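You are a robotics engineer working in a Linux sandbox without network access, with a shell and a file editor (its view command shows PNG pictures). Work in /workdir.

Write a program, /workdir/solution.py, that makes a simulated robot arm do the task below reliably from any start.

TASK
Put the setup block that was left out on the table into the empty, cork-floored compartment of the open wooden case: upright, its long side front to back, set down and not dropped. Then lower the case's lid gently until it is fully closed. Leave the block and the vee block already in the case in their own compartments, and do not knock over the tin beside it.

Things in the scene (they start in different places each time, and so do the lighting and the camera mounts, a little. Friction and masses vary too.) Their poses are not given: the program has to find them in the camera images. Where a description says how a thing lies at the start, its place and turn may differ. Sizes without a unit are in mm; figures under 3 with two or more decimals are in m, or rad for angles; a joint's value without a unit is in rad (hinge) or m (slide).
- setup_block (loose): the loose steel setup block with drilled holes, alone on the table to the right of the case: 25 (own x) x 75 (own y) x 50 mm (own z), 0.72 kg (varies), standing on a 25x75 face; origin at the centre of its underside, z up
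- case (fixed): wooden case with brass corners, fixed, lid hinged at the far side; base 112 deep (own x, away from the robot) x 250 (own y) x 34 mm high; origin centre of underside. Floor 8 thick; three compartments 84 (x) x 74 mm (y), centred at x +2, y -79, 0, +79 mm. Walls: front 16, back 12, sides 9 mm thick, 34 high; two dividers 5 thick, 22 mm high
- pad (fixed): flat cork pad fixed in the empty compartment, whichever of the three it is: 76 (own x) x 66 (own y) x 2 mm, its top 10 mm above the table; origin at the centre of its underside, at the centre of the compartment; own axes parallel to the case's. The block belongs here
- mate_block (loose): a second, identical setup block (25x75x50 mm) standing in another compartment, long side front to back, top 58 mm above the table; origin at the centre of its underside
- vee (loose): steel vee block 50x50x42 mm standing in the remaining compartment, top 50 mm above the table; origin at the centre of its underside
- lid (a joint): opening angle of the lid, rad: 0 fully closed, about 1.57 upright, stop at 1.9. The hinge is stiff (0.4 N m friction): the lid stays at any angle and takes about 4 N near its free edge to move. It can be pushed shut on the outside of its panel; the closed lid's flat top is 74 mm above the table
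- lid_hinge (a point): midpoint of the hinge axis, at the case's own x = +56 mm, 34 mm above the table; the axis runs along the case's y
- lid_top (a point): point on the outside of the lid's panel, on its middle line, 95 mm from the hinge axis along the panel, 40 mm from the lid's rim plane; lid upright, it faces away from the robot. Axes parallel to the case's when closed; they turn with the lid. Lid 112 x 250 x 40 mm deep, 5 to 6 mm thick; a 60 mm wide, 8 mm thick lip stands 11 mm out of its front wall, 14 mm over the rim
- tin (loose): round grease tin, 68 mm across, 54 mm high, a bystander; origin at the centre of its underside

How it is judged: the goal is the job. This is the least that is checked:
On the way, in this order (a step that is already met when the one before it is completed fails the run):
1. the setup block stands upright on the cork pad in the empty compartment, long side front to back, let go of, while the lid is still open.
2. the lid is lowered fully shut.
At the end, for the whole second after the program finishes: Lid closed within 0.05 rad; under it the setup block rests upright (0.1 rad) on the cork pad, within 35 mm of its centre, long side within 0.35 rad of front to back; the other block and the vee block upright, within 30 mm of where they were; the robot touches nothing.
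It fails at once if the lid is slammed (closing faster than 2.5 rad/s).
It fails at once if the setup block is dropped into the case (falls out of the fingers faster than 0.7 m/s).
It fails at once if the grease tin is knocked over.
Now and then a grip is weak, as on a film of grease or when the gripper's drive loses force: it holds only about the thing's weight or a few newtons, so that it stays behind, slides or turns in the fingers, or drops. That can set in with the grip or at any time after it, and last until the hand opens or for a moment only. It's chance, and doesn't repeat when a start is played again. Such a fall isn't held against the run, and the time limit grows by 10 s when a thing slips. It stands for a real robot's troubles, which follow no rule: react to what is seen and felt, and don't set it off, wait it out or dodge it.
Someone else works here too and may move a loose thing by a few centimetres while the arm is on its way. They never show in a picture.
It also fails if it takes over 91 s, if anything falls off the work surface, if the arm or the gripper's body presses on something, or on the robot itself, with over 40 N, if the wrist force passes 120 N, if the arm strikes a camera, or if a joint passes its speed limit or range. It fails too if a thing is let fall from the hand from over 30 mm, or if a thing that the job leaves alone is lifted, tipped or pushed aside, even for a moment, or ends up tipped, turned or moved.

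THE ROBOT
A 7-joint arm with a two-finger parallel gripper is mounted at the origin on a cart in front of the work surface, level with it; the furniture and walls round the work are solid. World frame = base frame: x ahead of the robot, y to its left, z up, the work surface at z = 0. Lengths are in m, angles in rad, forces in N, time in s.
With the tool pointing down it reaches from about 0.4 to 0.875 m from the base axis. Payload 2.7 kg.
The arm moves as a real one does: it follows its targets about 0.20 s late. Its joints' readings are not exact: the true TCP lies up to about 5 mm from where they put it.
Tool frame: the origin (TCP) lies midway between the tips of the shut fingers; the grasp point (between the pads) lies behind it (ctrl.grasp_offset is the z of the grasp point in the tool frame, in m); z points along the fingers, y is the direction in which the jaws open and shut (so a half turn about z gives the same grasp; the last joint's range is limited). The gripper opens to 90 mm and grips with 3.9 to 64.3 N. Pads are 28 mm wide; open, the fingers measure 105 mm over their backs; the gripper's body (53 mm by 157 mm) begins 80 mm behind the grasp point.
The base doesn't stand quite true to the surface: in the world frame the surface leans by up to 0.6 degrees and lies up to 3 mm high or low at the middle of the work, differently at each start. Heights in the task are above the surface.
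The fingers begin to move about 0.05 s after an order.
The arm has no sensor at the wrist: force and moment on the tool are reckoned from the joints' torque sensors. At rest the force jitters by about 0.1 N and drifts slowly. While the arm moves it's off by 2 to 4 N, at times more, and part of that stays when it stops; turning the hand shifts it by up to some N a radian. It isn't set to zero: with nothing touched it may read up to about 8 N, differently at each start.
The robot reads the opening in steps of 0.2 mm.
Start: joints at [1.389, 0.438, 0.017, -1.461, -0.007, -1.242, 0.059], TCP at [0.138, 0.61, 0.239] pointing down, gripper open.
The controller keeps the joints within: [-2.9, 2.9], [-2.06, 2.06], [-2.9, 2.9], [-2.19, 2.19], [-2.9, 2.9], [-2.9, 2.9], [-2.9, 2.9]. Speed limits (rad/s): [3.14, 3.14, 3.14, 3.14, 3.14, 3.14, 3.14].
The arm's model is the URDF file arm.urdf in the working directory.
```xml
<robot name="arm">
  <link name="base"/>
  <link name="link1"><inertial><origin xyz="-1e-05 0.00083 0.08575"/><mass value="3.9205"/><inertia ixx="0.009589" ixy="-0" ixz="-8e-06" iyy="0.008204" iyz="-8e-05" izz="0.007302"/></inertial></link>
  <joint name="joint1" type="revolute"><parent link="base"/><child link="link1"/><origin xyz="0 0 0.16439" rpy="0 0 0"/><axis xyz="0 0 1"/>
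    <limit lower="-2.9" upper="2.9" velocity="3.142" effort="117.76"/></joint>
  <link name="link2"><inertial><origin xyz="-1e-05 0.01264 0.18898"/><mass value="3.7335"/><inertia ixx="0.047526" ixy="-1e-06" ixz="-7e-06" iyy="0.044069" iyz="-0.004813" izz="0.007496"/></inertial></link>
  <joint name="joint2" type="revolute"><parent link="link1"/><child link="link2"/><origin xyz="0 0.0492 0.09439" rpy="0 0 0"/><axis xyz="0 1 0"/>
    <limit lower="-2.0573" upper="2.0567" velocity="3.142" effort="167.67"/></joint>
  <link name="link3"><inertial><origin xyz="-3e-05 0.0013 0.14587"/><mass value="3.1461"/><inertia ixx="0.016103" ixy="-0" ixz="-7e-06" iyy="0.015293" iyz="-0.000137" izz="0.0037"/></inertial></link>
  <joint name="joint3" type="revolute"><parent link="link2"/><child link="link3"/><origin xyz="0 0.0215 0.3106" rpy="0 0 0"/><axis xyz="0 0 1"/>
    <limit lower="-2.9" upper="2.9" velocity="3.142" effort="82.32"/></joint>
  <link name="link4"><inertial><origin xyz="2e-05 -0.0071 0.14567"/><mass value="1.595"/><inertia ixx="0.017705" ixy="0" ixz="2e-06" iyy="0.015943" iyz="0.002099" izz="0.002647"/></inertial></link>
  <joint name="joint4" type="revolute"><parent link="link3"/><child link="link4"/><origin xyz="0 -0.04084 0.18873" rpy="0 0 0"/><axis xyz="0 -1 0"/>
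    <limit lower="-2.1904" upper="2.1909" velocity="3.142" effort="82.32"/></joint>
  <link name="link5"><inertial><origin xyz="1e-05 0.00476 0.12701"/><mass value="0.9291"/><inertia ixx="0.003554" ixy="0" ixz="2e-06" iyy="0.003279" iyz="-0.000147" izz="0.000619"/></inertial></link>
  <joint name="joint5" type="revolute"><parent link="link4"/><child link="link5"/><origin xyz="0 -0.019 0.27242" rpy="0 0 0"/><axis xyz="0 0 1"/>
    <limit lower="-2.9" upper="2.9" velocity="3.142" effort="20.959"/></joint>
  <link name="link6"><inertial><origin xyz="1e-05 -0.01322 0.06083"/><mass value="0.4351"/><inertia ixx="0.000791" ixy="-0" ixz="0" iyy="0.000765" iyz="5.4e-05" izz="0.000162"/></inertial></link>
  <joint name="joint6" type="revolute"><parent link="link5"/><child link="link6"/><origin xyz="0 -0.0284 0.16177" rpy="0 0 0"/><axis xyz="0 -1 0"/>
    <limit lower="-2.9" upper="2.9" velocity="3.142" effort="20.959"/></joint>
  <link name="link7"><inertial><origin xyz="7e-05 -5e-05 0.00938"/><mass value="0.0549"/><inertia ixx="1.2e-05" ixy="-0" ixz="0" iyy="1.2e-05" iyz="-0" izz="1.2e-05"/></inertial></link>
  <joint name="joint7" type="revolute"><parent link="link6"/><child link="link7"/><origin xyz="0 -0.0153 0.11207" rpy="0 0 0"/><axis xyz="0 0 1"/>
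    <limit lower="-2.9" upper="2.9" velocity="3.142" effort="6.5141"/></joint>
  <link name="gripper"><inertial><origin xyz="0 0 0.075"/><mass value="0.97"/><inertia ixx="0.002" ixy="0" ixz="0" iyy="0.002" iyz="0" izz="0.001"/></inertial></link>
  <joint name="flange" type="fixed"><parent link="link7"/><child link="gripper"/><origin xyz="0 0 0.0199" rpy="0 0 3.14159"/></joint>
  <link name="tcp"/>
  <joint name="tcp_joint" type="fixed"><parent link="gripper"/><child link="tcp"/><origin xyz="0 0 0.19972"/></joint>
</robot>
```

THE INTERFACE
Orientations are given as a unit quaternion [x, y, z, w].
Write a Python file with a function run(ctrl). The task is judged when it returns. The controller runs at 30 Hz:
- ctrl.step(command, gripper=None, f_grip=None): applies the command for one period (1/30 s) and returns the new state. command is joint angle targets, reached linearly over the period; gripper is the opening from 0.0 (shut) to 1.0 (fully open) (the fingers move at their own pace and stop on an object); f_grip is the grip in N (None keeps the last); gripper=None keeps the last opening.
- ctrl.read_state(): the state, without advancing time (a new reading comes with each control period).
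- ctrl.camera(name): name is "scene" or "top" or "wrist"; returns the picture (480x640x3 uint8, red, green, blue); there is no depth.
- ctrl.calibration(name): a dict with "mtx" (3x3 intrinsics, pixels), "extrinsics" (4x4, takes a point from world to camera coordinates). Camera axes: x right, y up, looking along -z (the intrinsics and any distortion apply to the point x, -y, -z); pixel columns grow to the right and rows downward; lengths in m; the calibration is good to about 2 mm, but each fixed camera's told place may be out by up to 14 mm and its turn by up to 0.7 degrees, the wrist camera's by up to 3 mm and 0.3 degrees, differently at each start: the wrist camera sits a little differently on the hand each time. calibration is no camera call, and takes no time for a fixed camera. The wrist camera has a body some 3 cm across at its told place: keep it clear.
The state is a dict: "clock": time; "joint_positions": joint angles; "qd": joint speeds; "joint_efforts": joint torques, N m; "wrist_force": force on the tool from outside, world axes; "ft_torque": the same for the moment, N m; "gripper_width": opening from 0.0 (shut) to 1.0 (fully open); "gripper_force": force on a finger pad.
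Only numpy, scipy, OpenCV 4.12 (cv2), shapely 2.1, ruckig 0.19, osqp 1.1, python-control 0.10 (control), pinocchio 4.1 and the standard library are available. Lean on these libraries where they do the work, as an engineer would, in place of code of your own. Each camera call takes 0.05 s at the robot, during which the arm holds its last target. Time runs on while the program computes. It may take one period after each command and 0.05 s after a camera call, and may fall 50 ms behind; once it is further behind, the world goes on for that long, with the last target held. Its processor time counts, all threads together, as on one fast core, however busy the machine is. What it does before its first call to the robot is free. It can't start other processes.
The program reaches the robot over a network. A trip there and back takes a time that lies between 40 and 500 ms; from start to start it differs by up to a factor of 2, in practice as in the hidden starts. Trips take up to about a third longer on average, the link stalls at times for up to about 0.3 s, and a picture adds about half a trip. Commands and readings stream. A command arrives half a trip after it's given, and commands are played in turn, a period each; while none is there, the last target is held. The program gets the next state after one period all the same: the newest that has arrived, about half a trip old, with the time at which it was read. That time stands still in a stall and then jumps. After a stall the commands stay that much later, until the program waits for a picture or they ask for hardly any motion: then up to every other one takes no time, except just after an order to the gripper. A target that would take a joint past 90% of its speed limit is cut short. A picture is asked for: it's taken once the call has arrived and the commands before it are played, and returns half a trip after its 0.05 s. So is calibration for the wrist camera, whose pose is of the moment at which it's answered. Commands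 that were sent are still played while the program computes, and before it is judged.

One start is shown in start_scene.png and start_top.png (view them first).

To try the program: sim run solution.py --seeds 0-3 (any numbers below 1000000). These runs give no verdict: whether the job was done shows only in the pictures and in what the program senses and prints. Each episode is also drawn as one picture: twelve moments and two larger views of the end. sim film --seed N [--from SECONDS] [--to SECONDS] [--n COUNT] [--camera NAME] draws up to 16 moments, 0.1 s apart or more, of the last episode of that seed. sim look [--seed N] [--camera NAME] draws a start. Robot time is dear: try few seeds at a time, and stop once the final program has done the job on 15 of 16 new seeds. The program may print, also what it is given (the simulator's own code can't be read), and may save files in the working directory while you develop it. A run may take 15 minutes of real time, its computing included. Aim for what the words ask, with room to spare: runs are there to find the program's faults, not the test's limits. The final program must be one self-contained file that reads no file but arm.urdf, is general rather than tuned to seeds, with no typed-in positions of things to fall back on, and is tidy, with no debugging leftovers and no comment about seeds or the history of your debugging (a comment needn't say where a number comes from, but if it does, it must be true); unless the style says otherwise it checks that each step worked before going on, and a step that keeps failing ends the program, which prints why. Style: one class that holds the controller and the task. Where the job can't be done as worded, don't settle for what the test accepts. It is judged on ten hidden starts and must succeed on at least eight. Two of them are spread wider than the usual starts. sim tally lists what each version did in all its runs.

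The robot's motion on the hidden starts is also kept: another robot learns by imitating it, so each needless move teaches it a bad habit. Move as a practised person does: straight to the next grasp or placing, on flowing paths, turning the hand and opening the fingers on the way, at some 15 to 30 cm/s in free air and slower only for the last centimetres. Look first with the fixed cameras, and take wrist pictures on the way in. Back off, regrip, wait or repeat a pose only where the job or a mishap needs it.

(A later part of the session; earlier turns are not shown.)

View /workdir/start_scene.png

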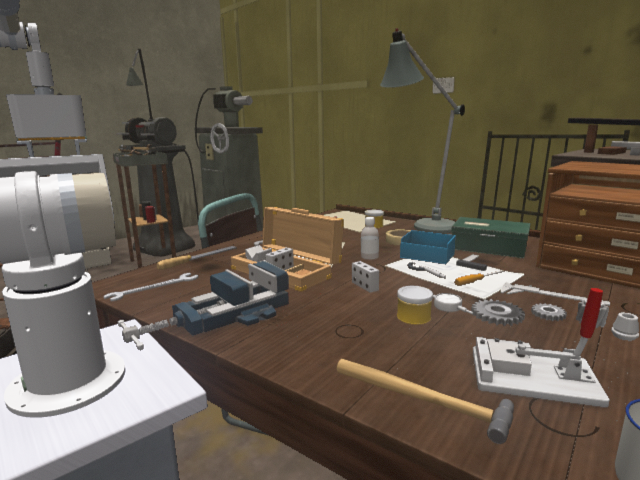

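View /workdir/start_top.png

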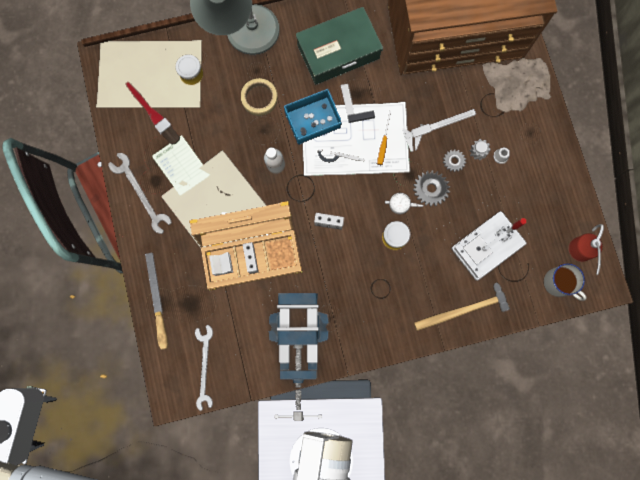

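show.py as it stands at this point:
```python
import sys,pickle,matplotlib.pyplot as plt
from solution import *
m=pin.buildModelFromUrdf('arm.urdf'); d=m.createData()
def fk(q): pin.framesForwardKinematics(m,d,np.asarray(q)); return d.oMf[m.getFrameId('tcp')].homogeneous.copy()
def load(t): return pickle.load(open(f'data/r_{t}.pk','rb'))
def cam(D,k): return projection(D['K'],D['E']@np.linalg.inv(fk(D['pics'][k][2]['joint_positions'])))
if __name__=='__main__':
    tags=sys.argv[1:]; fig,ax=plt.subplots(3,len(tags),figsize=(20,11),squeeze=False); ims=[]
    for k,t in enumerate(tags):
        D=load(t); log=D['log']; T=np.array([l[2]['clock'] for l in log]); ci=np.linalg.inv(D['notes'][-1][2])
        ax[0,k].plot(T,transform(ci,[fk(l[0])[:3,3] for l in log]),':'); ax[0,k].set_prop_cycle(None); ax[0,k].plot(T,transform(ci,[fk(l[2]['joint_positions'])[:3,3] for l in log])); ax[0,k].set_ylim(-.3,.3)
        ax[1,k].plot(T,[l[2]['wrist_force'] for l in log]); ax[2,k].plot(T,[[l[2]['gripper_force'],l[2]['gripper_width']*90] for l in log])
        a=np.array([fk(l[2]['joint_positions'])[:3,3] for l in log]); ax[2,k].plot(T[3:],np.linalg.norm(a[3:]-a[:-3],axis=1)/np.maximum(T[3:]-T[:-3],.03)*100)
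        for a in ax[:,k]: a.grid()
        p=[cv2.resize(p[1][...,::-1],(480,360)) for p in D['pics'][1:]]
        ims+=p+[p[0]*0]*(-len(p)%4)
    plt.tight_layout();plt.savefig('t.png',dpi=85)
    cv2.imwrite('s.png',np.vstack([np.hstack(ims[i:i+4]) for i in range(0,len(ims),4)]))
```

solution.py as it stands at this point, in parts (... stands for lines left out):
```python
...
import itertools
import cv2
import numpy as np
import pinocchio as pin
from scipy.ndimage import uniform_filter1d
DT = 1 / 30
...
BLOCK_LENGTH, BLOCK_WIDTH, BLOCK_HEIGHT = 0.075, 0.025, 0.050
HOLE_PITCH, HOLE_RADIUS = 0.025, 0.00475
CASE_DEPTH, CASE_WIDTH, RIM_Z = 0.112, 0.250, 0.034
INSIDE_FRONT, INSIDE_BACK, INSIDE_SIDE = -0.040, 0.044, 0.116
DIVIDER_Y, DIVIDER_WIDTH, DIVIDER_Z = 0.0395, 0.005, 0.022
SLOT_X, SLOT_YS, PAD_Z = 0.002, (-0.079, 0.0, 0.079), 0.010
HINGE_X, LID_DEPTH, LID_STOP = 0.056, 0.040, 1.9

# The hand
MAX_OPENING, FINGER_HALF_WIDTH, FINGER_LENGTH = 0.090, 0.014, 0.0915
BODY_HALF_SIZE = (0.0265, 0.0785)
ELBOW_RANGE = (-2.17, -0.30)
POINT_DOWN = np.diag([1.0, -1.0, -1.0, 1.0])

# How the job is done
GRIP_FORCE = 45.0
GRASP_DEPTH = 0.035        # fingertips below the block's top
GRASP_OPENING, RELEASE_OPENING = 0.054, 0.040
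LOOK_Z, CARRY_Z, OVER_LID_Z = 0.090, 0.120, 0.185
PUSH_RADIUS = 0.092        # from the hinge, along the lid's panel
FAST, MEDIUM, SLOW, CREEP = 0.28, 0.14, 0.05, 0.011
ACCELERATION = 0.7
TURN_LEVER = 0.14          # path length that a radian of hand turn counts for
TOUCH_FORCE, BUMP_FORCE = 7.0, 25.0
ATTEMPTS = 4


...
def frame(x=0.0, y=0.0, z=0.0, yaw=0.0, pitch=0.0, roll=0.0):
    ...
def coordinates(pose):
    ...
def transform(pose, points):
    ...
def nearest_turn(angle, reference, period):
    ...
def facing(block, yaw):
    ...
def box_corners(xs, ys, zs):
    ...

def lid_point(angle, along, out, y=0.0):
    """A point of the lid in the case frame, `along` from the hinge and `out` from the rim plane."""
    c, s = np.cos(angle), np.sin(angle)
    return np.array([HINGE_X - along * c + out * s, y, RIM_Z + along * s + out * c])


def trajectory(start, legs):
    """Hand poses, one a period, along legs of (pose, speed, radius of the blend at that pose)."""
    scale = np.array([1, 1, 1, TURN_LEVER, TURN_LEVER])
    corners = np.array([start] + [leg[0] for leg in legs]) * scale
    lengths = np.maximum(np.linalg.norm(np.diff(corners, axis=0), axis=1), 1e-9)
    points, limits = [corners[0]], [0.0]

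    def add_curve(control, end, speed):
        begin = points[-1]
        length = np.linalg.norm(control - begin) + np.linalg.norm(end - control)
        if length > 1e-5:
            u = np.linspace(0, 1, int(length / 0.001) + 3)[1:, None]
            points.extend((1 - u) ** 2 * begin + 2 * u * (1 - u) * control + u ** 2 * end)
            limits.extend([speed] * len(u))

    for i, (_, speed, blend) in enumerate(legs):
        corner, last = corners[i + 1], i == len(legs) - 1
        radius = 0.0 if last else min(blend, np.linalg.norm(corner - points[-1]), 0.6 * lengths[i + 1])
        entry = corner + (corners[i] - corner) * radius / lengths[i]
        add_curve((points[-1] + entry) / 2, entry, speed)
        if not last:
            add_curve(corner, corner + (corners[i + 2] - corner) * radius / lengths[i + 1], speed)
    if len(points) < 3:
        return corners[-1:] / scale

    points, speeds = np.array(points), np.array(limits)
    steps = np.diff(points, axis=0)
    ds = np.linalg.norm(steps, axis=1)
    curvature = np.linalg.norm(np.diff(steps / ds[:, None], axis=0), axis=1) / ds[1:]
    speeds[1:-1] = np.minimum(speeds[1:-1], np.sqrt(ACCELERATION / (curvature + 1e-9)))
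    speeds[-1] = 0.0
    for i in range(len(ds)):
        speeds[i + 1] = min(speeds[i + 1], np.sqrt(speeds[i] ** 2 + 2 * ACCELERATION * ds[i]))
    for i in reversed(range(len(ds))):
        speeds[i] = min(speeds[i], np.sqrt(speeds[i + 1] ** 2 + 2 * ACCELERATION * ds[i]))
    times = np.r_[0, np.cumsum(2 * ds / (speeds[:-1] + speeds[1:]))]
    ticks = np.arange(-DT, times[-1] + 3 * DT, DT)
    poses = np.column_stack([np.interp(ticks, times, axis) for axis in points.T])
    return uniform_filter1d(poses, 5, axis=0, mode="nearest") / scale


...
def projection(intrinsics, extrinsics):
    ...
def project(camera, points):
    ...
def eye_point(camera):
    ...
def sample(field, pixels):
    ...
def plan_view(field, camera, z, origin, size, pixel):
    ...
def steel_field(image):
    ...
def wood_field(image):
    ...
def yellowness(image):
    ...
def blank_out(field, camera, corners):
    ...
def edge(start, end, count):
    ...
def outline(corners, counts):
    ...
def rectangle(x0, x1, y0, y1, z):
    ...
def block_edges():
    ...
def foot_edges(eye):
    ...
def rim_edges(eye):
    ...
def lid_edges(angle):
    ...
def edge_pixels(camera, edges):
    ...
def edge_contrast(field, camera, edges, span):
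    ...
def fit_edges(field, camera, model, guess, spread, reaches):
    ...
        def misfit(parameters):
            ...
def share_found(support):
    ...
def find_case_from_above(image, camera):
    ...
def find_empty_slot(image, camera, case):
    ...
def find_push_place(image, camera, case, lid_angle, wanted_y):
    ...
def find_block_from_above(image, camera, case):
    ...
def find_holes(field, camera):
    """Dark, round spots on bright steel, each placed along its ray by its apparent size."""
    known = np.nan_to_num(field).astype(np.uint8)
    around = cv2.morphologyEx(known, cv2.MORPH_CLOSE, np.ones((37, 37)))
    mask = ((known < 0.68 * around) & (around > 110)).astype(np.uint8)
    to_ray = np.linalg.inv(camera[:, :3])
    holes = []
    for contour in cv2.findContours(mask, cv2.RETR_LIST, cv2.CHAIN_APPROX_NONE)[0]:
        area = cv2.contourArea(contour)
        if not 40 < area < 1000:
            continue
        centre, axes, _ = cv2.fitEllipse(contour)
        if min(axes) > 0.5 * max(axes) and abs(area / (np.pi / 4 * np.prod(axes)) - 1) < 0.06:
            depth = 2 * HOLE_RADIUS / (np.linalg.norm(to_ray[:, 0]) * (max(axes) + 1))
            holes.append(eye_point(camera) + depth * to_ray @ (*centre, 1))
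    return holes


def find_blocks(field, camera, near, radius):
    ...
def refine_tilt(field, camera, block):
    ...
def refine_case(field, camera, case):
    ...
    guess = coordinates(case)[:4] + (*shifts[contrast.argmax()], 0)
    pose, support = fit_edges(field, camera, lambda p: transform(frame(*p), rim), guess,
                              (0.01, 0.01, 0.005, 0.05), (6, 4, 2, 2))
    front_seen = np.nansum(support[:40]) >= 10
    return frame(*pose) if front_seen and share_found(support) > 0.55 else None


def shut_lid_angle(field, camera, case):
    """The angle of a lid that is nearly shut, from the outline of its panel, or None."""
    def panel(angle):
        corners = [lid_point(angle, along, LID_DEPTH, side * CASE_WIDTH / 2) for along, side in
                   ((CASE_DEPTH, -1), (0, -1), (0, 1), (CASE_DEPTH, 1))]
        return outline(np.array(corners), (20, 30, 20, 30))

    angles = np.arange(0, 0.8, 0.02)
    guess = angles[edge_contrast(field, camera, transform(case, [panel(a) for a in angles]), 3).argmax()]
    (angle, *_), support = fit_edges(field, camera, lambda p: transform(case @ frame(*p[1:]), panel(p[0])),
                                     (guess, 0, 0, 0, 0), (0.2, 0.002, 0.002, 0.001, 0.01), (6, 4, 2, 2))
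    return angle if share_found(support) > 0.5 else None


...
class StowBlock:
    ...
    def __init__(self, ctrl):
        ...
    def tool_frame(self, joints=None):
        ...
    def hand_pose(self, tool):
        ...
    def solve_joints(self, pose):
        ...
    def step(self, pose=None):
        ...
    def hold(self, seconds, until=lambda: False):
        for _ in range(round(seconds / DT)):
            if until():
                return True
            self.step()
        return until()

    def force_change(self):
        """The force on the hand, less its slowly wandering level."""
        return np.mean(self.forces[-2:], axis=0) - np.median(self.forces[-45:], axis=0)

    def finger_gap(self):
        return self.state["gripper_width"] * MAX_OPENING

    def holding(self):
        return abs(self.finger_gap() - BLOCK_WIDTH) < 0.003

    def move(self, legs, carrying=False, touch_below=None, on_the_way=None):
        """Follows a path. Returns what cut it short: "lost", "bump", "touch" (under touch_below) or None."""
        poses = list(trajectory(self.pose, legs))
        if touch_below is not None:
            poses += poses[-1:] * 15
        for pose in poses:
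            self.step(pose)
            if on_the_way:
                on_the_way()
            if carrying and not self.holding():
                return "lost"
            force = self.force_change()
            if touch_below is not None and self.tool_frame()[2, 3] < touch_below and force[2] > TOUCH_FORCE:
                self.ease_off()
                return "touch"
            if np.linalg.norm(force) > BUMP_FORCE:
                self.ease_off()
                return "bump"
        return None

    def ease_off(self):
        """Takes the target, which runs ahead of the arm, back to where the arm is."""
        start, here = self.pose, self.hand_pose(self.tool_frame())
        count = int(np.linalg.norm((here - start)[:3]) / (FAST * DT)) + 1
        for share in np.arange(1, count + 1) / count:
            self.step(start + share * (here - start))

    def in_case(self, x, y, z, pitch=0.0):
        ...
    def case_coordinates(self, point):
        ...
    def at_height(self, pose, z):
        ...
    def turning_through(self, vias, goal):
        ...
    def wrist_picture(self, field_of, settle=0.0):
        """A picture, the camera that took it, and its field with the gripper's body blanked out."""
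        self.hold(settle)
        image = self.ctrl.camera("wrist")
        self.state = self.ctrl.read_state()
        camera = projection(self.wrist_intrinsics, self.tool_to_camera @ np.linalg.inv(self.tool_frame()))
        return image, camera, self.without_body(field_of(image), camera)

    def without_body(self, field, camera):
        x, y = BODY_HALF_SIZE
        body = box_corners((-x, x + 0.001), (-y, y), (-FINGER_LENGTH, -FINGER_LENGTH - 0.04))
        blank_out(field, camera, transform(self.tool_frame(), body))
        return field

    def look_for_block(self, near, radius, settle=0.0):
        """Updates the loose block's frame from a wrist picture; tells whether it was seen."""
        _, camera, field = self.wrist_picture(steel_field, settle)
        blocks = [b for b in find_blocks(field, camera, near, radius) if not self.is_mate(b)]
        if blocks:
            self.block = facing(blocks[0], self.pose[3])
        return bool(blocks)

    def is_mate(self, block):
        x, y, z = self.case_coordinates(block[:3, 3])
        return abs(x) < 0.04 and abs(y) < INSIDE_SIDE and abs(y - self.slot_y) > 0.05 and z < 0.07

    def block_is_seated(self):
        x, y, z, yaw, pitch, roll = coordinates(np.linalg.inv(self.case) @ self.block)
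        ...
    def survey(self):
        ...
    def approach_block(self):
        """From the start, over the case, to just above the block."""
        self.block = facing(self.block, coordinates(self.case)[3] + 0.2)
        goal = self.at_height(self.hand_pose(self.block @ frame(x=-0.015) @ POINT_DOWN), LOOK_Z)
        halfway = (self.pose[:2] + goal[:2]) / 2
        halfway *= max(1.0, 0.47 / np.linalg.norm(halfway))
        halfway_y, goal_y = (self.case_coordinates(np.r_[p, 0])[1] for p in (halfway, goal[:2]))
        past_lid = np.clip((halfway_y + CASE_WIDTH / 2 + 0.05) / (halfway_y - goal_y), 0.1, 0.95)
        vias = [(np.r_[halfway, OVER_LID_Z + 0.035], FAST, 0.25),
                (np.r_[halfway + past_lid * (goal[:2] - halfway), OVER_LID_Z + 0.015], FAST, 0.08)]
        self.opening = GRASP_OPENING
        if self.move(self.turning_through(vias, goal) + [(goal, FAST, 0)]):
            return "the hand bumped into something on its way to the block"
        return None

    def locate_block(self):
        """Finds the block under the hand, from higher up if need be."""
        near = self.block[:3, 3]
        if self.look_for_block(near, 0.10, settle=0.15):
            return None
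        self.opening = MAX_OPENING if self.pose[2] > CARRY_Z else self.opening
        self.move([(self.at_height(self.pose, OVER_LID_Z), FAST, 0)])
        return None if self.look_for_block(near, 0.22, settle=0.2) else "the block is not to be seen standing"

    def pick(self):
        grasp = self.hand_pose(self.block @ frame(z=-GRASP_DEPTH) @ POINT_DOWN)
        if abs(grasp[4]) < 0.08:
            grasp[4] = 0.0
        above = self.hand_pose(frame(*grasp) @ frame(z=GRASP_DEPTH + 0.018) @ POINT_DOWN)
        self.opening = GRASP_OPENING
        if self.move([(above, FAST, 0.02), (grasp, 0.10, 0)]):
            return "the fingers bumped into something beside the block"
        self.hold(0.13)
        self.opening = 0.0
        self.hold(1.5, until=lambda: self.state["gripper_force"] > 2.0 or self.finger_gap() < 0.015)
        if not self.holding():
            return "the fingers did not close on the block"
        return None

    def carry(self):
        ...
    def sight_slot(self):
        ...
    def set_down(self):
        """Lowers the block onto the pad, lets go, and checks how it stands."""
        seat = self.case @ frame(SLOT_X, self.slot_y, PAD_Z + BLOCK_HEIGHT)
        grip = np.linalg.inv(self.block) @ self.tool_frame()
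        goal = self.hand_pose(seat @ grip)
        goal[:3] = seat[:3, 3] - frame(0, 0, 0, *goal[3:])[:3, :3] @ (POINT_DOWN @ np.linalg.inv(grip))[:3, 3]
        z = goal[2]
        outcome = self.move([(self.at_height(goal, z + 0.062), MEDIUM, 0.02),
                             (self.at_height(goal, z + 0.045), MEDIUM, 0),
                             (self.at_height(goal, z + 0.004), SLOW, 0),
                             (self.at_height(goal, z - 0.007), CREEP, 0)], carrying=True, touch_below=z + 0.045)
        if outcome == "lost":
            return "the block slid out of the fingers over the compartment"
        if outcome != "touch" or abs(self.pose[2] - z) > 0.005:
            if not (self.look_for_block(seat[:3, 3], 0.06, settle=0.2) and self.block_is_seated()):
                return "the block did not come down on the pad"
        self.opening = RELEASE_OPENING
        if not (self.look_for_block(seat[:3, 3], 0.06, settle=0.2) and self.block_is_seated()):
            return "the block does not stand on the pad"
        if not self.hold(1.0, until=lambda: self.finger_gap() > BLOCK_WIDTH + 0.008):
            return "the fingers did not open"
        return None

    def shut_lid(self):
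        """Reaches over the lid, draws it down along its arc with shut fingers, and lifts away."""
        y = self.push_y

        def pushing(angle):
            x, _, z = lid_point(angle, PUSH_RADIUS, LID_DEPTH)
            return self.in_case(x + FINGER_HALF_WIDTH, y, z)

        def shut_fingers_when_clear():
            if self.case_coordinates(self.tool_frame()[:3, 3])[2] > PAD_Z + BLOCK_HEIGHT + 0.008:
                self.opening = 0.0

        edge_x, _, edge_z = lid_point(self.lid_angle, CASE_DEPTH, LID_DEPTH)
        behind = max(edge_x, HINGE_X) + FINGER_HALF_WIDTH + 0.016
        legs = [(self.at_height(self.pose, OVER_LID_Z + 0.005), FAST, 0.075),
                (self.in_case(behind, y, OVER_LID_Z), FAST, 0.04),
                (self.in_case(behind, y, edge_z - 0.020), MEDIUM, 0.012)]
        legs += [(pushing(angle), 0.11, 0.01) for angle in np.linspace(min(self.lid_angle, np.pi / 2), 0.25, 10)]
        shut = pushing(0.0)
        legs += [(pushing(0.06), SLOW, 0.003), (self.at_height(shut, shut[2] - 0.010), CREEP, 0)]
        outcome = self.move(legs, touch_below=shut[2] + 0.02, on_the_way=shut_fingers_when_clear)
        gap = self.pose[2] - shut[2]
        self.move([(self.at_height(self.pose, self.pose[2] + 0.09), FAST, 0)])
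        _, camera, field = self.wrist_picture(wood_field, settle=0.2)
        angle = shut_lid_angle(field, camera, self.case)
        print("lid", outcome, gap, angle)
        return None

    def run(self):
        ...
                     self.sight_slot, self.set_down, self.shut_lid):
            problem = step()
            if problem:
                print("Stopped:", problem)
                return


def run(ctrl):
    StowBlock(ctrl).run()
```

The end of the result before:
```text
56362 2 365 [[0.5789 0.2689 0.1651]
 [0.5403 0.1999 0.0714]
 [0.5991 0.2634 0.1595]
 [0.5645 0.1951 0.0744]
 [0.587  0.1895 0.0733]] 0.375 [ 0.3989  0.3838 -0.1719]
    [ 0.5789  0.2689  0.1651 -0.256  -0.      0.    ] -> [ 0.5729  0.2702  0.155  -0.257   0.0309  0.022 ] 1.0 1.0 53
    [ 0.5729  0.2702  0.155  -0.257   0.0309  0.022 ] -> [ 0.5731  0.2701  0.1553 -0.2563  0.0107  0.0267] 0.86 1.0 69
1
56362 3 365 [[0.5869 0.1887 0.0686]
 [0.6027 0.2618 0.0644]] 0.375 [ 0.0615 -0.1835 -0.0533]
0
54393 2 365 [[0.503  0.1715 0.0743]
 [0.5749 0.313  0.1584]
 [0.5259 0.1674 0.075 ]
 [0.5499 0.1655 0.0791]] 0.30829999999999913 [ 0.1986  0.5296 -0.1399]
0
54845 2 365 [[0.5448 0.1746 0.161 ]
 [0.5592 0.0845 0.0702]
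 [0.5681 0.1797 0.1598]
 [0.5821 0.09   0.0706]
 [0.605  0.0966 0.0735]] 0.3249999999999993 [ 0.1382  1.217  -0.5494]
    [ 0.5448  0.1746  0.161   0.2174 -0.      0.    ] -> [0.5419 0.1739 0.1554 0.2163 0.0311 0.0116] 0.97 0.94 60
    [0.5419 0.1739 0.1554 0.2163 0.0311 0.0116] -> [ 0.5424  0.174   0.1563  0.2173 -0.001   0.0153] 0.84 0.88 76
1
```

```bash
cd /workdir; cat > t8.py <<'E'
from show import *
np.set_printoptions(precision=4,suppress=True,linewidth=160)
for t in (56362,54393,54845):
    D=load(t); k=2; st=D['pics'][k][2]; T=fk(st['joint_positions']); log=[l for l in D['log'] if l[2]['clock']<st['clock']]
    Tc=fk(log[-1][0]); print(t,'resid',(T-Tc)[:3,3]*1e3,'v',(T-fk(st['joint_positions']-st['qd']*.1))[:3,3]*1e4)
    for lag in (0,.1,.15):
        c=projection(D['K'],D['E']@np.linalg.inv(fk(st['joint_positions']-lag*st['qd'])))
        f=wood_field(D['pics'][k][1]); f[408:]=np.nan; f[220:,290:380]=np.nan
        print(lag,coordinates(refine_case(f,c,D['notes'][0][2]))[:4])
E
python t8.py
```

```text
56362 resid [-1.0015 -0.4231  0.0342] v [ 3.989   3.8383 -1.7187]
0 [ 0.5562  0.1917 -0.0009 -0.2326]
0.1 [ 0.5558  0.1913 -0.0008 -0.2333]
0.15 [ 0.5556  0.1911 -0.0007 -0.2336]
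54393 resid [-0.3658 -0.9727  0.2   ] v [ 1.9863  5.2955 -1.3992]
0 [ 0.5302  0.2331 -0.0046 -0.1998]
0.1 [ 0.53    0.2326 -0.0045 -0.2003]
0.15 [ 0.5299  0.2324 -0.0044 -0.2004]
54845 resid [-0.1524 -2.3634  0.7409] v [ 1.3818 12.1702 -5.4944]
0 [ 0.5594  0.1588 -0.0056  0.2279]
0.1 [ 0.5593  0.1576 -0.005   0.2287]
0.15 [ 0.5593  0.157  -0.0047  0.2291]
```

```bash
cd /workdir; python - <<'E'
s=open('solution.py').read()
def R(a,b):
    global s
    assert s.count(a)==1,(a,s.count(a)); s=s.replace(a,b)
R("BODY_HALF_SIZE = (0.0265, 0.0785)","BODY_HALF_SIZE, BODY_OUTLINE_Z = (0.0265, 0.0785), -0.104")
R("box_corners((-x, x + 0.001), (-y, y), (-FINGER_LENGTH, -FINGER_LENGTH - 0.04))","box_corners((-x, x), (-y, y), (BODY_OUTLINE_Z, BODY_OUTLINE_Z - 0.03))")
R("(max(axes) + 1)","(max(axes) + 0.5)")
R('''touch_below=None, on_the_way''','''touch_within=0.0, on_the_way''')
R('"touch" (under touch_below)','"touch" (near the end)')
R("if touch_below is not None:\n","if touch_within:\n")
R("if touch_below is not None and self.tool_frame()[2, 3] < touch_below and force","if np.linalg.norm(pose[:3] - poses[-1][:3]) < touch_within and force")
R("touch_below=z + 0.045","touch_within=0.055")
R("touch_below=shut[2] + 0.02","touch_within=0.02")
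R('''        image = self.ctrl.camera("wrist")
        self.state = self.ctrl.read_state()
        camera = projection(self.wrist_intrinsics, self.tool_to_camera @ np.linalg.inv(self.tool_frame()))''','''        asked = self.state["clock"]
        image = self.ctrl.camera("wrist")
        self.state = self.ctrl.read_state()
        age = min(0.4 * (self.state["clock"] - asked), 0.16)  # the reading is newer than the picture
        tool = self.tool_frame(self.state["joint_positions"] - age * np.asarray(self.state["qd"]))
        camera = projection(self.wrist_intrinsics, self.tool_to_camera @ np.linalg.inv(tool))''')
R('''        if not (self.look_for_block(seat[:3, 3], 0.06, settle=0.2) and self.block_is_seated()):
            return "the block does not stand on the pad"
''','''        print(self.look_for_block(seat[:3, 3], 0.06, settle=0.2))
''')
R("self.move([(self.at_height(self.pose, self.pose[2] + 0.09), FAST, 0)])","for p in trajectory(self.pose, [(self.at_height(self.pose, self.pose[2] + 0.09), FAST, 0)]): self.step(p)")
open('solution.py','w').write(s)
E
python mkdev.py; sim run dev.py --seeds 2-5
```

```text
seed 2: ran (19.47 s, 0.07 s of it while the program computed)
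  peaks (forces smoothed over 0.04 s; joint_speed as a share of its limit): {'wrist_N': 29.52, 'joint_speed': 0.19}; upsets: ['setup_block was moved 19 mm at 3.7 s']
  printed:
    0.0 survey: None | blk [ 0.0025 -0.355   0.05    2.618  -0.      0.    ]
    4.1 approach_block: None | blk [ 0.0025 -0.355   0.05   -0.5236  0.      0.    ]
    4.5 locate_block: None | blk [ 0.008  -0.3688  0.0442 -0.4748 -0.0064 -0.001 ]
    6.2 pick: None | blk [ 0.008  -0.3688  0.0442 -0.4748 -0.0064 -0.001 ]
    8.9 carry: None | blk [ 0.008  -0.3688  0.0442 -0.4748 -0.0064 -0.001 ]
    9.5 sight_slot: None | blk [ 0.0019  0.0877  0.1572 -0.0121  0.0081  0.0268]
    True
    12.2 set_down: None | blk [0.0021 0.0798 0.0586 0.0022 0.0193 0.0118]
    lid touch 0.0013995199905138533 -0.00838000185176615
    18.1 shut_lid: None | blk [0.0021 0.0798 0.0586 0.0022 0.0193 0.0118]
    tag 54393 case [ 0.5309  0.232  -0.0024 -0.1993] lid 1.7600000000000005 slot 0.079 push 0.04000000000000001
seed 3: ran (19.37 s, 0.05 s of it while the program computed)
  peaks (forces smoothed over 0.04 s; joint_speed as a share of its limit): {'wrist_N': 39.91, 'joint_speed': 0.22}; upsets: ['setup_block was moved 25 mm at 3.5 s']
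  printed:
    0.0 survey: None | blk [-0.0425 -0.2675  0.05    2.8798 -0.      0.    ]
    4.3 approach_block: None | blk [-0.0425 -0.2675  0.05   -0.2618  0.      0.    ]
    4.9 locate_block: None | blk [-0.0532 -0.2333  0.0432 -0.3218 -0.0026  0.0071]
    6.7 pick: None | blk [-0.0532 -0.2333  0.0432 -0.3218 -0.0026  0.0071]
    8.4 carry: None | blk [-0.0532 -0.2333  0.0432 -0.3218 -0.0026  0.0071]
    9.0 sight_slot: None | blk [-0.0129 -0.093   0.1606 -0.0121 -0.0018  0.0266]
    True
    12.0 set_down: None | blk [ 0.003  -0.0783  0.0592  0.0007  0.0073  0.0252]
    lid touch 0.0004657931595291459 -0.014449992871776798
    17.9 shut_lid: None | blk [ 0.003  -0.0783  0.0592  0.0007  0.0073  0.0252]
    tag 54201 case [ 0.5444  0.1531 -0.0047  0.0474] lid 1.6900000000000004 slot -0.079 push -0.039999999999999994
seed 4: ran (8.65 s, 0.07 s of it while the program computed)
  peaks (forces smoothed over 0.04 s; joint_speed as a share of its limit): {'wrist_N': 8.14, 'joint_speed': 0.19}
  printed:
    0.0 survey: None | blk [ 0.145  -0.275   0.05    0.7854 -0.      0.    ]
    4.5 approach_block: None | blk [ 0.145  -0.275   0.05    0.7854 -0.      0.    ]
    5.3 locate_block: None | blk [ 0.1616 -0.2833  0.0437  0.8094  0.0159  0.0238]
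    7.0 pick: the fingers did not close on the block | blk [ 0.1616 -0.2833  0.0437  0.8094  0.0159  0.0238]
    Stopped: the fingers did not close on the block
    tag 55913 case [ 0.5591  0.1845  0.     -0.2249] lid 1.6800000000000004 slot 0.0 push 0.0
seed 5: ran (20.67 s, 0.06 s of it while the program computed)
  peaks (forces smoothed over 0.04 s; joint_speed as a share of its limit): {'wrist_N': 26.82, 'joint_speed': 0.43}
  printed:
    0.0 survey: None | blk [-0.015  -0.44    0.05    1.7017 -0.      0.    ]
    4.6 approach_block: None | blk [-0.015  -0.44    0.05    1.7017 -0.      0.    ]
    5.2 locate_block: None | blk [-0.0112 -0.4447  0.0406  1.7573 -0.0038 -0.0024]
    7.0 pick: None | blk [-0.0112 -0.4447  0.0406  1.7573 -0.0038 -0.0024]
    10.2 carry: None | blk [-0.0112 -0.4447  0.0406  1.7573 -0.0038 -0.0024]
    10.9 sight_slot: None | blk [-0.0081  0.076   0.1616 -0.0063 -0.011   0.0066]
    True
    13.8 set_down: None | blk [ 0.002   0.0809  0.0605 -0.0041  0.0189  0.0112]
    lid touch 0.045800190893672474 0.147554652652142
    19.2 shut_lid: None | blk [ 0.002   0.0809  0.0605 -0.0041  0.0189  0.0112]
    tag 52899 case [ 0.5329  0.2342 -0.0046 -0.1078] lid 1.7400000000000004 slot 0.079 push 0.04000000000000001
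seed 2 drawn, picture: /workdir/pics/film_12_2.png
seed 3 drawn, picture: /workdir/pics/film_12_3.png
seed 4 drawn, picture: /workdir/pics/film_12_4.png
seed 5 drawn, picture: /workdir/pics/film_12_5.png
4 run
```

```bash
cd /workdir; python show.py 54201 55913 52899
```

View /workdir/t.png

View /workdir/s.png

View /workdir/pics/film_12_3.png

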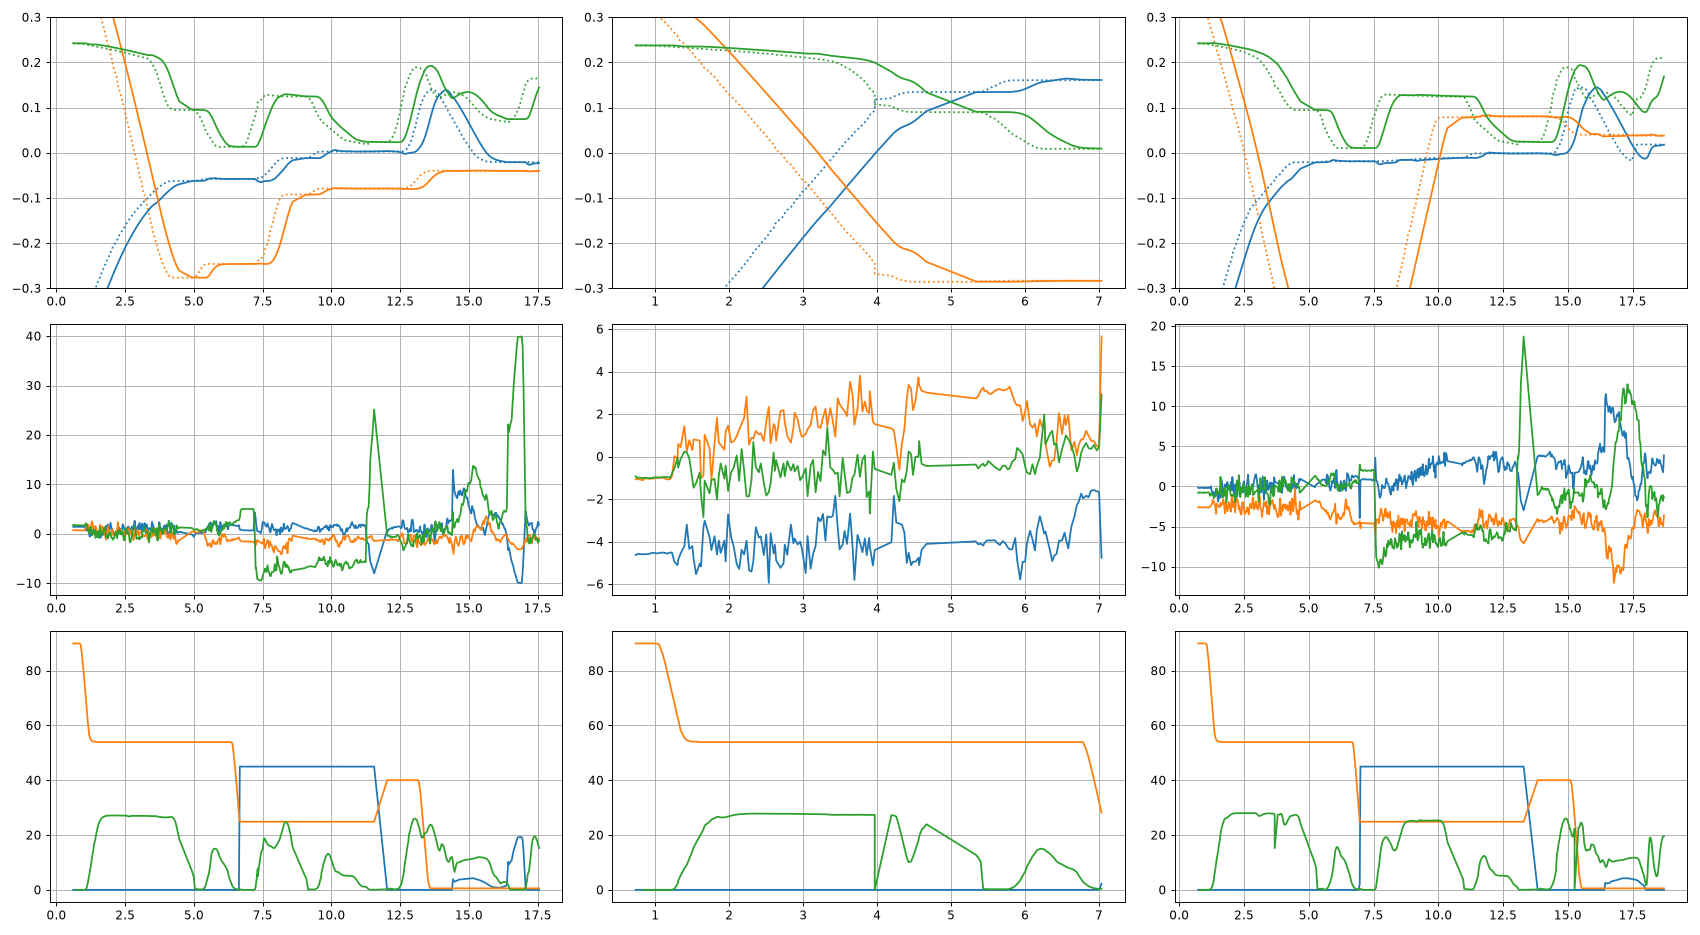

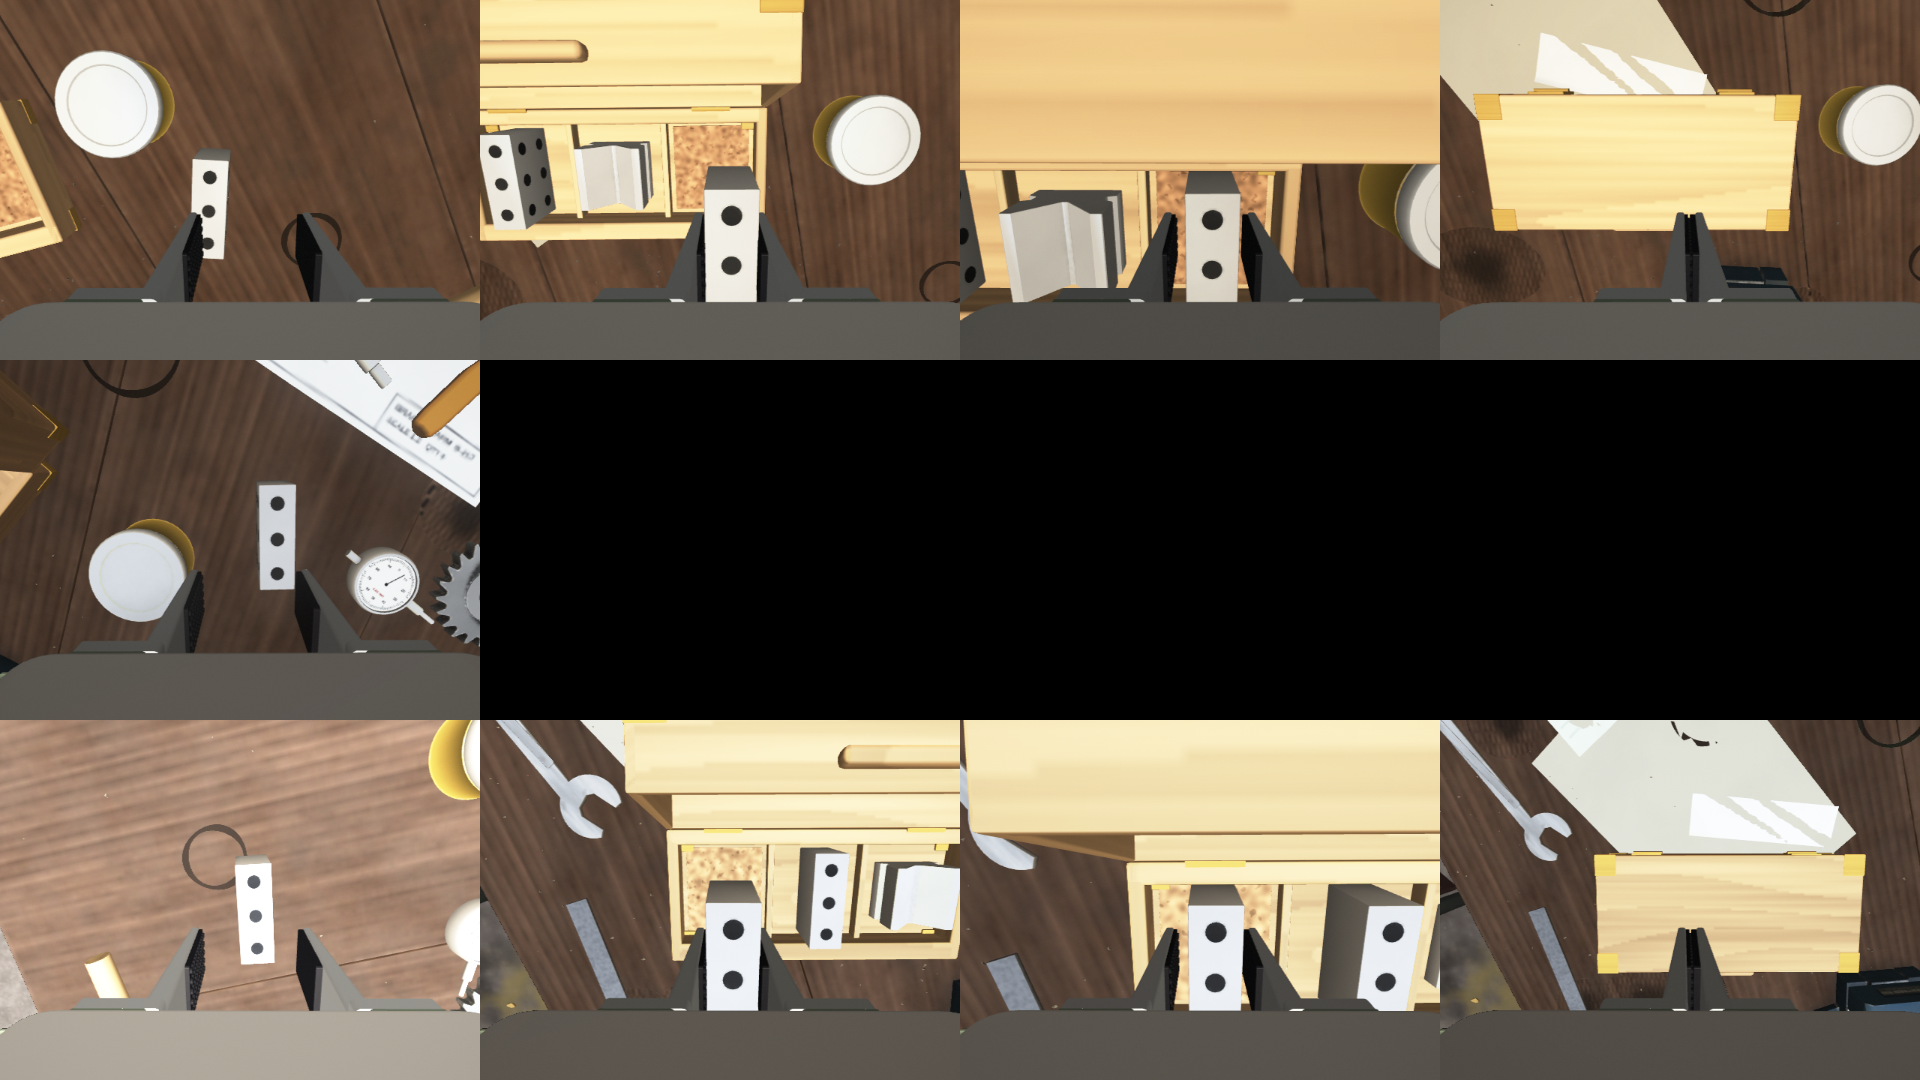

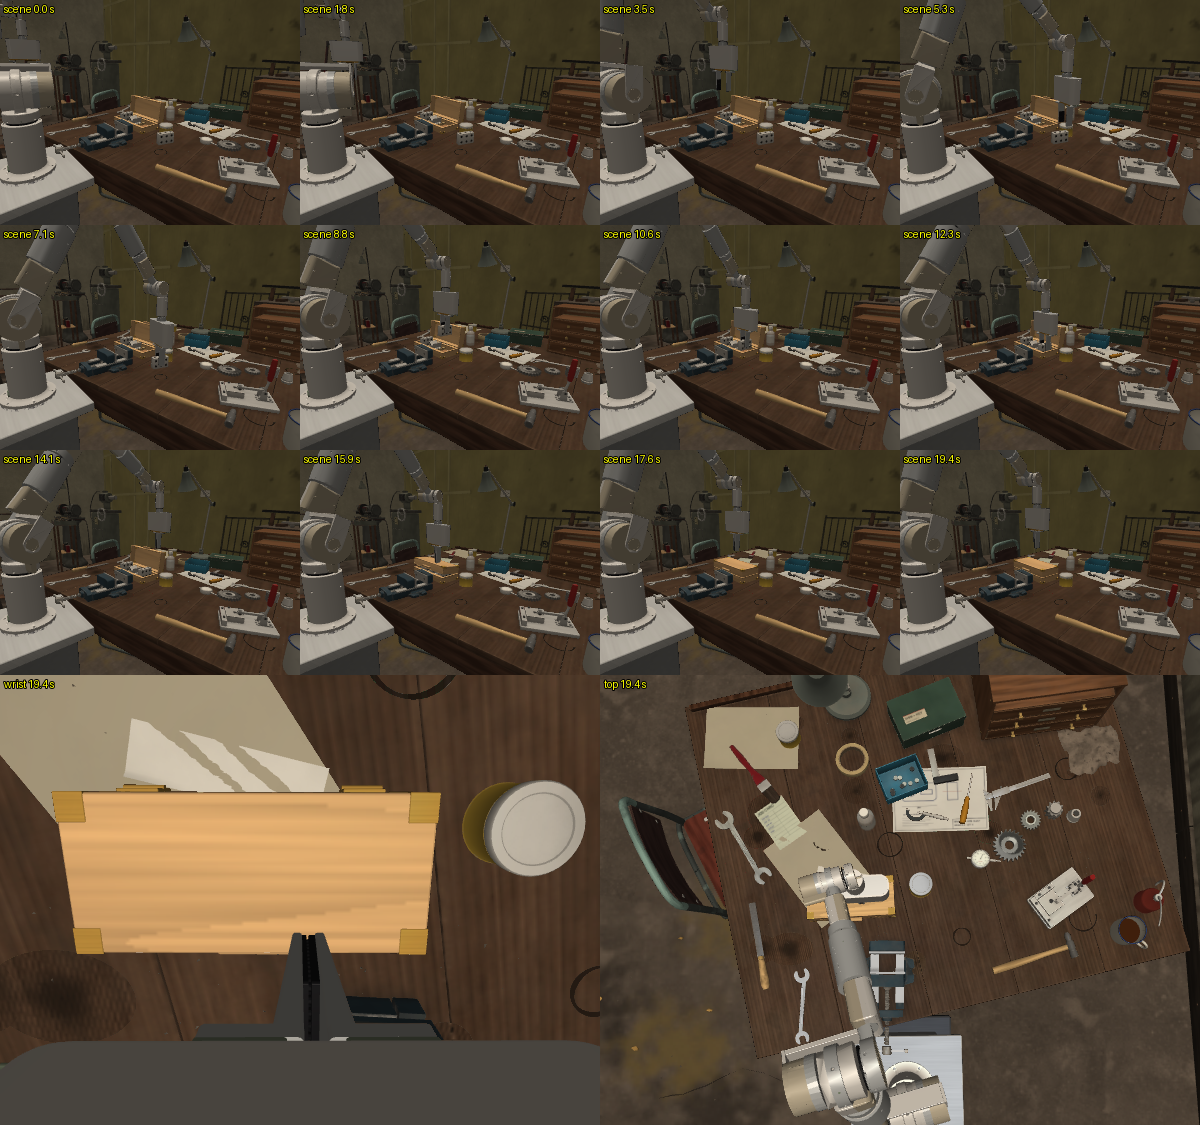

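```bash
cd /workdir; python - <<'E'
s=open('solution.py').read()
def R(a,b):
    global s
    assert s.count(a)==1,(a,s.count(a)); s=s.replace(a,b)
def between(a,b,new):
    global s
    i=s.index(a); j=s.index(b,i); s=s[:i]+new+s[j:]
R("FAST, MEDIUM, SLOW, CREEP = 0.28, 0.14, 0.05, 0.011","FAST, MEDIUM, CREEP = 0.28, 0.13, 0.008")
R('''def trajectory(start''','''def closing_speed(gap):
    """The speed at which to close in on a contact that is expected gap away."""
    return float(np.clip(CREEP + 2.4 * (gap - 0.002), CREEP, MEDIUM))


def trajectory(start''')
between("    def move(self","    def ease_off",'''    def move(self, legs, carrying=False, touch_z=-np.inf, guarded=True, on_the_way=None):
        """Follows a path. Returns what cut it short, if anything.

        That is "lost" when the fingers run empty, "bump" on a large force, and "touch" on a
        light upward force while the hand is coming down below touch_z.
        """
        poses = list(trajectory(self.pose, legs))
        if np.isfinite(touch_z):
            poses += poses[-1:] * round(0.5 / DT)
        for pose in poses:
            self.step(pose)
            if on_the_way:
                on_the_way()
            if carrying and not self.holding():
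                return "lost"
            touch = pose[2] < self.tool_frame()[2, 3] < touch_z and self.force_change(0.6)[2] > TOUCH_FORCE
            if touch or (guarded and np.linalg.norm(self.force_change(1.5)) > BUMP_FORCE):
                self.ease_off()
                return "touch" if touch else "bump"
        return None

    def rise_to(self, z):
        self.move([(self.at_height(self.pose, max(z, self.pose[2])), FAST, 0)], guarded=False)

''')
between("    def force_change","    def finger_gap",'''    def force_change(self, seconds):
        """The force on the hand, less its level over the last seconds."""
        return np.mean(self.forces[-2:], axis=0) - np.median(self.forces[-round(seconds / DT):], axis=0)

''')
R('''        self.opening = GRASP_OPENING
        if self.move(self.turning''','''        if self.move(self.turning''')
between("        self.hold(1.5, until","        if not self.holding():",'''        self.hold(1.2, until=lambda: self.state["gripper_force"] > GRIP_FORCE / 2 or self.finger_gap() < 0.015)
''')
between("        z = goal[2]\n","    def shut_lid",'''        z = goal[2]
        legs = [(self.at_height(goal, z + 0.06), MEDIUM, 0.02)]
        legs += [(self.at_height(goal, z + gap), closing_speed(gap), 0) for gap in np.arange(0.04, -0.008, -0.002)]
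        outcome = self.move(legs, carrying=True, touch_z=z + 0.045)
        if outcome == "lost":
            return "the block slid out of the fingers over the compartment"
        as_expected = outcome == "touch" and abs(self.pose[2] - z) < 0.004
        if not (as_expected or self.seen_on_seat(seat)):
            return "the block did not come down on the pad"
        self.opening = RELEASE_OPENING
        seated = self.seen_on_seat(seat)
        if not self.hold(1.0, until=lambda: self.finger_gap() > BLOCK_WIDTH + 0.008):
            return "the fingers did not open"
        return None if seated else "the block is not seen standing on the pad"

''')
R('''    def is_mate(''','''    def seen_on_seat(self, seat):
        """Whether the block between the fingers stands at seat; the lid may hide its far end."""
        _, camera, field = self.wrist_picture(steel_field, settle=0.1)
        edges = block_edges()
        pose, support = fit_edges(field, camera, lambda p: transform(frame(*p), edges), coordinates(seat),
                                  (0.005, 0.005, 0.005, 0.05, 0.05, 0.02), (10, 5, 2, 2))
        self.block = frame(*pose)
        return share_found(support) > 0.55 and self.block_is_seated()

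    def is_mate(''')
between('''        legs += [(pushing(angle), 0.11''',"\n\ndef run(ctrl)",'''        angles = np.r_[np.arange(min(self.lid_angle, np.pi / 2), 0.5, -0.12), np.arange(0.45, -0.11, -0.025)]
        legs += [(pushing(a), min(closing_speed(a * PUSH_RADIUS), 0.11), 0.005) for a in angles]
        shut_z = pushing(0.0)[2]
        outcome = self.move(legs, touch_z=shut_z + 0.012, on_the_way=shut_fingers_when_clear)
        gap = self.pose[2] - shut_z
        self.rise_to(self.pose[2] + 0.08)
        _, camera, field = self.wrist_picture(wood_field, settle=0.2)
        angle = shut_lid_angle(field, camera, self.case)
        print("lid", outcome, gap, angle)
        return None

    def stow(self):
        """One try at getting the block from wherever it is onto the pad."""
        if not self.holding():
            problem = self.locate_block()
            if problem or self.block_is_seated():
                return problem
            problem = self.pick()
            if problem:
                return problem
        return self.carry() or self.sight_slot() or self.set_down()

    def recover(self):
        """After a failed try, brings an empty hand to above where the block last was."""
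        if self.holding():
            return
        here = self.hand_pose(self.tool_frame())
        self.block = frame(*here[:2], BLOCK_HEIGHT)
        self.opening = RELEASE_OPENING
        self.move([(self.at_height(self.pose, max(CARRY_Z, self.pose[2])), FAST, 0.02), (np.r_[here[:2], CARRY_Z, here[3], 0], FAST, 0)], guarded=False)
        self.opening = MAX_OPENING

    def run(self):
        problem = self.survey() or self.approach_block()
        if problem:
            print("Stopped:", problem)
            return
        for _ in range(ATTEMPTS):
            problem = self.stow()
            if not problem:
                break
            self.recover()
        else:
            print("Stopped:", problem)
            return
        self.shut_lid()
''')
R('''        self.opening = MAX_OPENING if self.pose[2] > CARRY_Z else self.opening
        self.move([(self.at_height(self.pose, OVER_LID_Z), FAST, 0)])
''','''        self.rise_to(OVER_LID_Z)
''')
open('solution.py','w').write(s)
E
python mkdev.py; sim run dev.py --seeds 4-9 | grep -v "survey\|approach_b\|pick: None\|carry: None\|drawn"
```

```text
seed 4: ran (20.97 s, 0.07 s of it while the program computed)
  peaks (forces smoothed over 0.04 s; joint_speed as a share of its limit): {'wrist_N': 32.93, 'joint_speed': 0.34}
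  printed:
    5.3 locate_block: None | blk [ 0.1616 -0.2833  0.0437  0.8094  0.016   0.026 ]
    10.3 sight_slot: None | blk [-0.0204  0.0025  0.164  -0.0137  0.0103  0.0169]
    13.3 set_down: None | blk [ 0.0027  0.0009  0.0615 -0.0002  0.0337 -0.0001]
    lid touch 0.00625346852055797 0.01236026051487354
    19.5 shut_lid: None | blk [ 0.0027  0.0009  0.0615 -0.0002  0.0337 -0.0001]
    tag 55913 case [ 0.571   0.179  -0.0058 -0.2071] lid 1.6800000000000004 slot 0.0 push 0.0
seed 5: ran (21.94 s, 0.05 s of it while the program computed)
  peaks (forces smoothed over 0.04 s; joint_speed as a share of its limit): {'wrist_N': 37.54, 'joint_speed': 0.43}
  printed:
    5.2 locate_block: None | blk [-0.011  -0.4451  0.0404  1.7577 -0.0038 -0.0047]
    10.9 sight_slot: None | blk [-0.0076  0.0758  0.1618 -0.0052 -0.0089  0.0069]
    14.1 set_down: None | blk [ 0.0021  0.0799  0.0605 -0.0046  0.0208  0.0036]
    lid touch 0.0040684037821701186 0.002570243963412729
    20.5 shut_lid: None | blk [ 0.0021  0.0799  0.0605 -0.0046  0.0208  0.0036]
    tag 52899 case [ 0.5325  0.2348 -0.0048 -0.1084] lid 1.7400000000000004 slot 0.079 push 0.04000000000000001
seed 6: ran (21.91 s, 0.07 s of it while the program computed)
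  peaks (forces smoothed over 0.04 s; joint_speed as a share of its limit): {'wrist_N': 37.77, 'joint_speed': 0.33}
  printed:
    5.1 locate_block: None | blk [-0.0339 -0.365   0.0494  0.8291  0.012   0.0054]
    10.2 sight_slot: None | blk [-0.0123  0.072   0.1563  0.0079  0.0098  0.0271]
    13.6 set_down: None | blk [ 0.0025  0.0798  0.0594 -0.0003  0.0303  0.0014]
    lid touch 0.0004212911404790909 0.013603527965722251
    20.5 shut_lid: None | blk [ 0.0025  0.0798  0.0594 -0.0003  0.0303  0.0014]
    tag 51636 case [ 0.5212  0.22    0.0006 -0.0608] lid 1.7000000000000004 slot 0.079 push 0.04000000000000001
seed 7: ran (20.66 s, 0.08 s of it while the program computed)
  peaks (forces smoothed over 0.04 s; joint_speed as a share of its limit): {'wrist_N': 27.83, 'joint_speed': 0.41}
  printed:
    5.0 locate_block: None | blk [-0.0359 -0.3289  0.0451  0.8685 -0.0006  0.0077]
    9.4 sight_slot: None | blk [-0.0066 -0.08    0.1579  0.0026 -0.0022  0.0198]
    12.8 set_down: None | blk [ 0.003  -0.0788  0.0594 -0.0011  0.0215  0.0009]
    lid touch 0.000985320023351513 -0.0011822025851934118
    19.3 shut_lid: None | blk [ 0.003  -0.0788  0.0594 -0.0011  0.0215  0.0009]
    tag 60231 case [ 0.6002  0.1073 -0.0012 -0.1322] lid 1.6700000000000004 slot -0.079 push -0.05499999999999999
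seed 8: ran (22.7 s, 0.07 s of it while the program computed)
  peaks (forces smoothed over 0.04 s; joint_speed as a share of its limit): {'wrist_N': 36.18, 'joint_speed': 0.36}; upsets: ['setup_block was moved 16 mm at 4.8 s']
  printed:
    5.7 locate_block: None | blk [-0.1861 -0.4072  0.0465  1.1545 -0.0121  0.026 ]
    11.4 sight_slot: None | blk [-0.008   0.0687  0.1607 -0.0102  0.0055  0.0183]
    14.6 set_down: None | blk [0.0027 0.0796 0.0602 0.0008 0.0322 0.0001]
    lid touch 0.002610633533976142 0.017257969193672406
    21.2 shut_lid: None | blk [0.0027 0.0796 0.0602 0.0008 0.0322 0.0001]
    tag 59119 case [ 0.5912  0.1735 -0.0054  0.1411] lid 1.6400000000000003 slot 0.079 push 0.04000000000000001
seed 9: ran (22.45 s, 0.07 s of it while the program computed)
  peaks (forces smoothed over 0.04 s; joint_speed as a share of its limit): {'wrist_N': 23.36, 'joint_speed': 0.43}; upsets: ['setup_block was moved 22 mm at 4.1 s']
  printed:
    6.4 locate_block: None | blk [-0.2261 -0.3766  0.0489  1.4516  0.0096  0.0268]
    11.7 sight_slot: None | blk [ 0.0031 -0.0012  0.1592 -0.0084  0.0005  0.0188]
    14.6 set_down: None | blk [ 0.003   0.0018  0.0598 -0.0023  0.0294  0.0009]
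    lid touch 0.0018146079082268646 0.0033346315846382855
    21.1 shut_lid: None | blk [ 0.003   0.0018  0.0598 -0.0023  0.0294  0.0009]
    tag 59251 case [ 0.5809  0.1399 -0.0053  0.1398] lid 1.7600000000000005 slot 0.0 push 0.0050000000000000044
6 run
```

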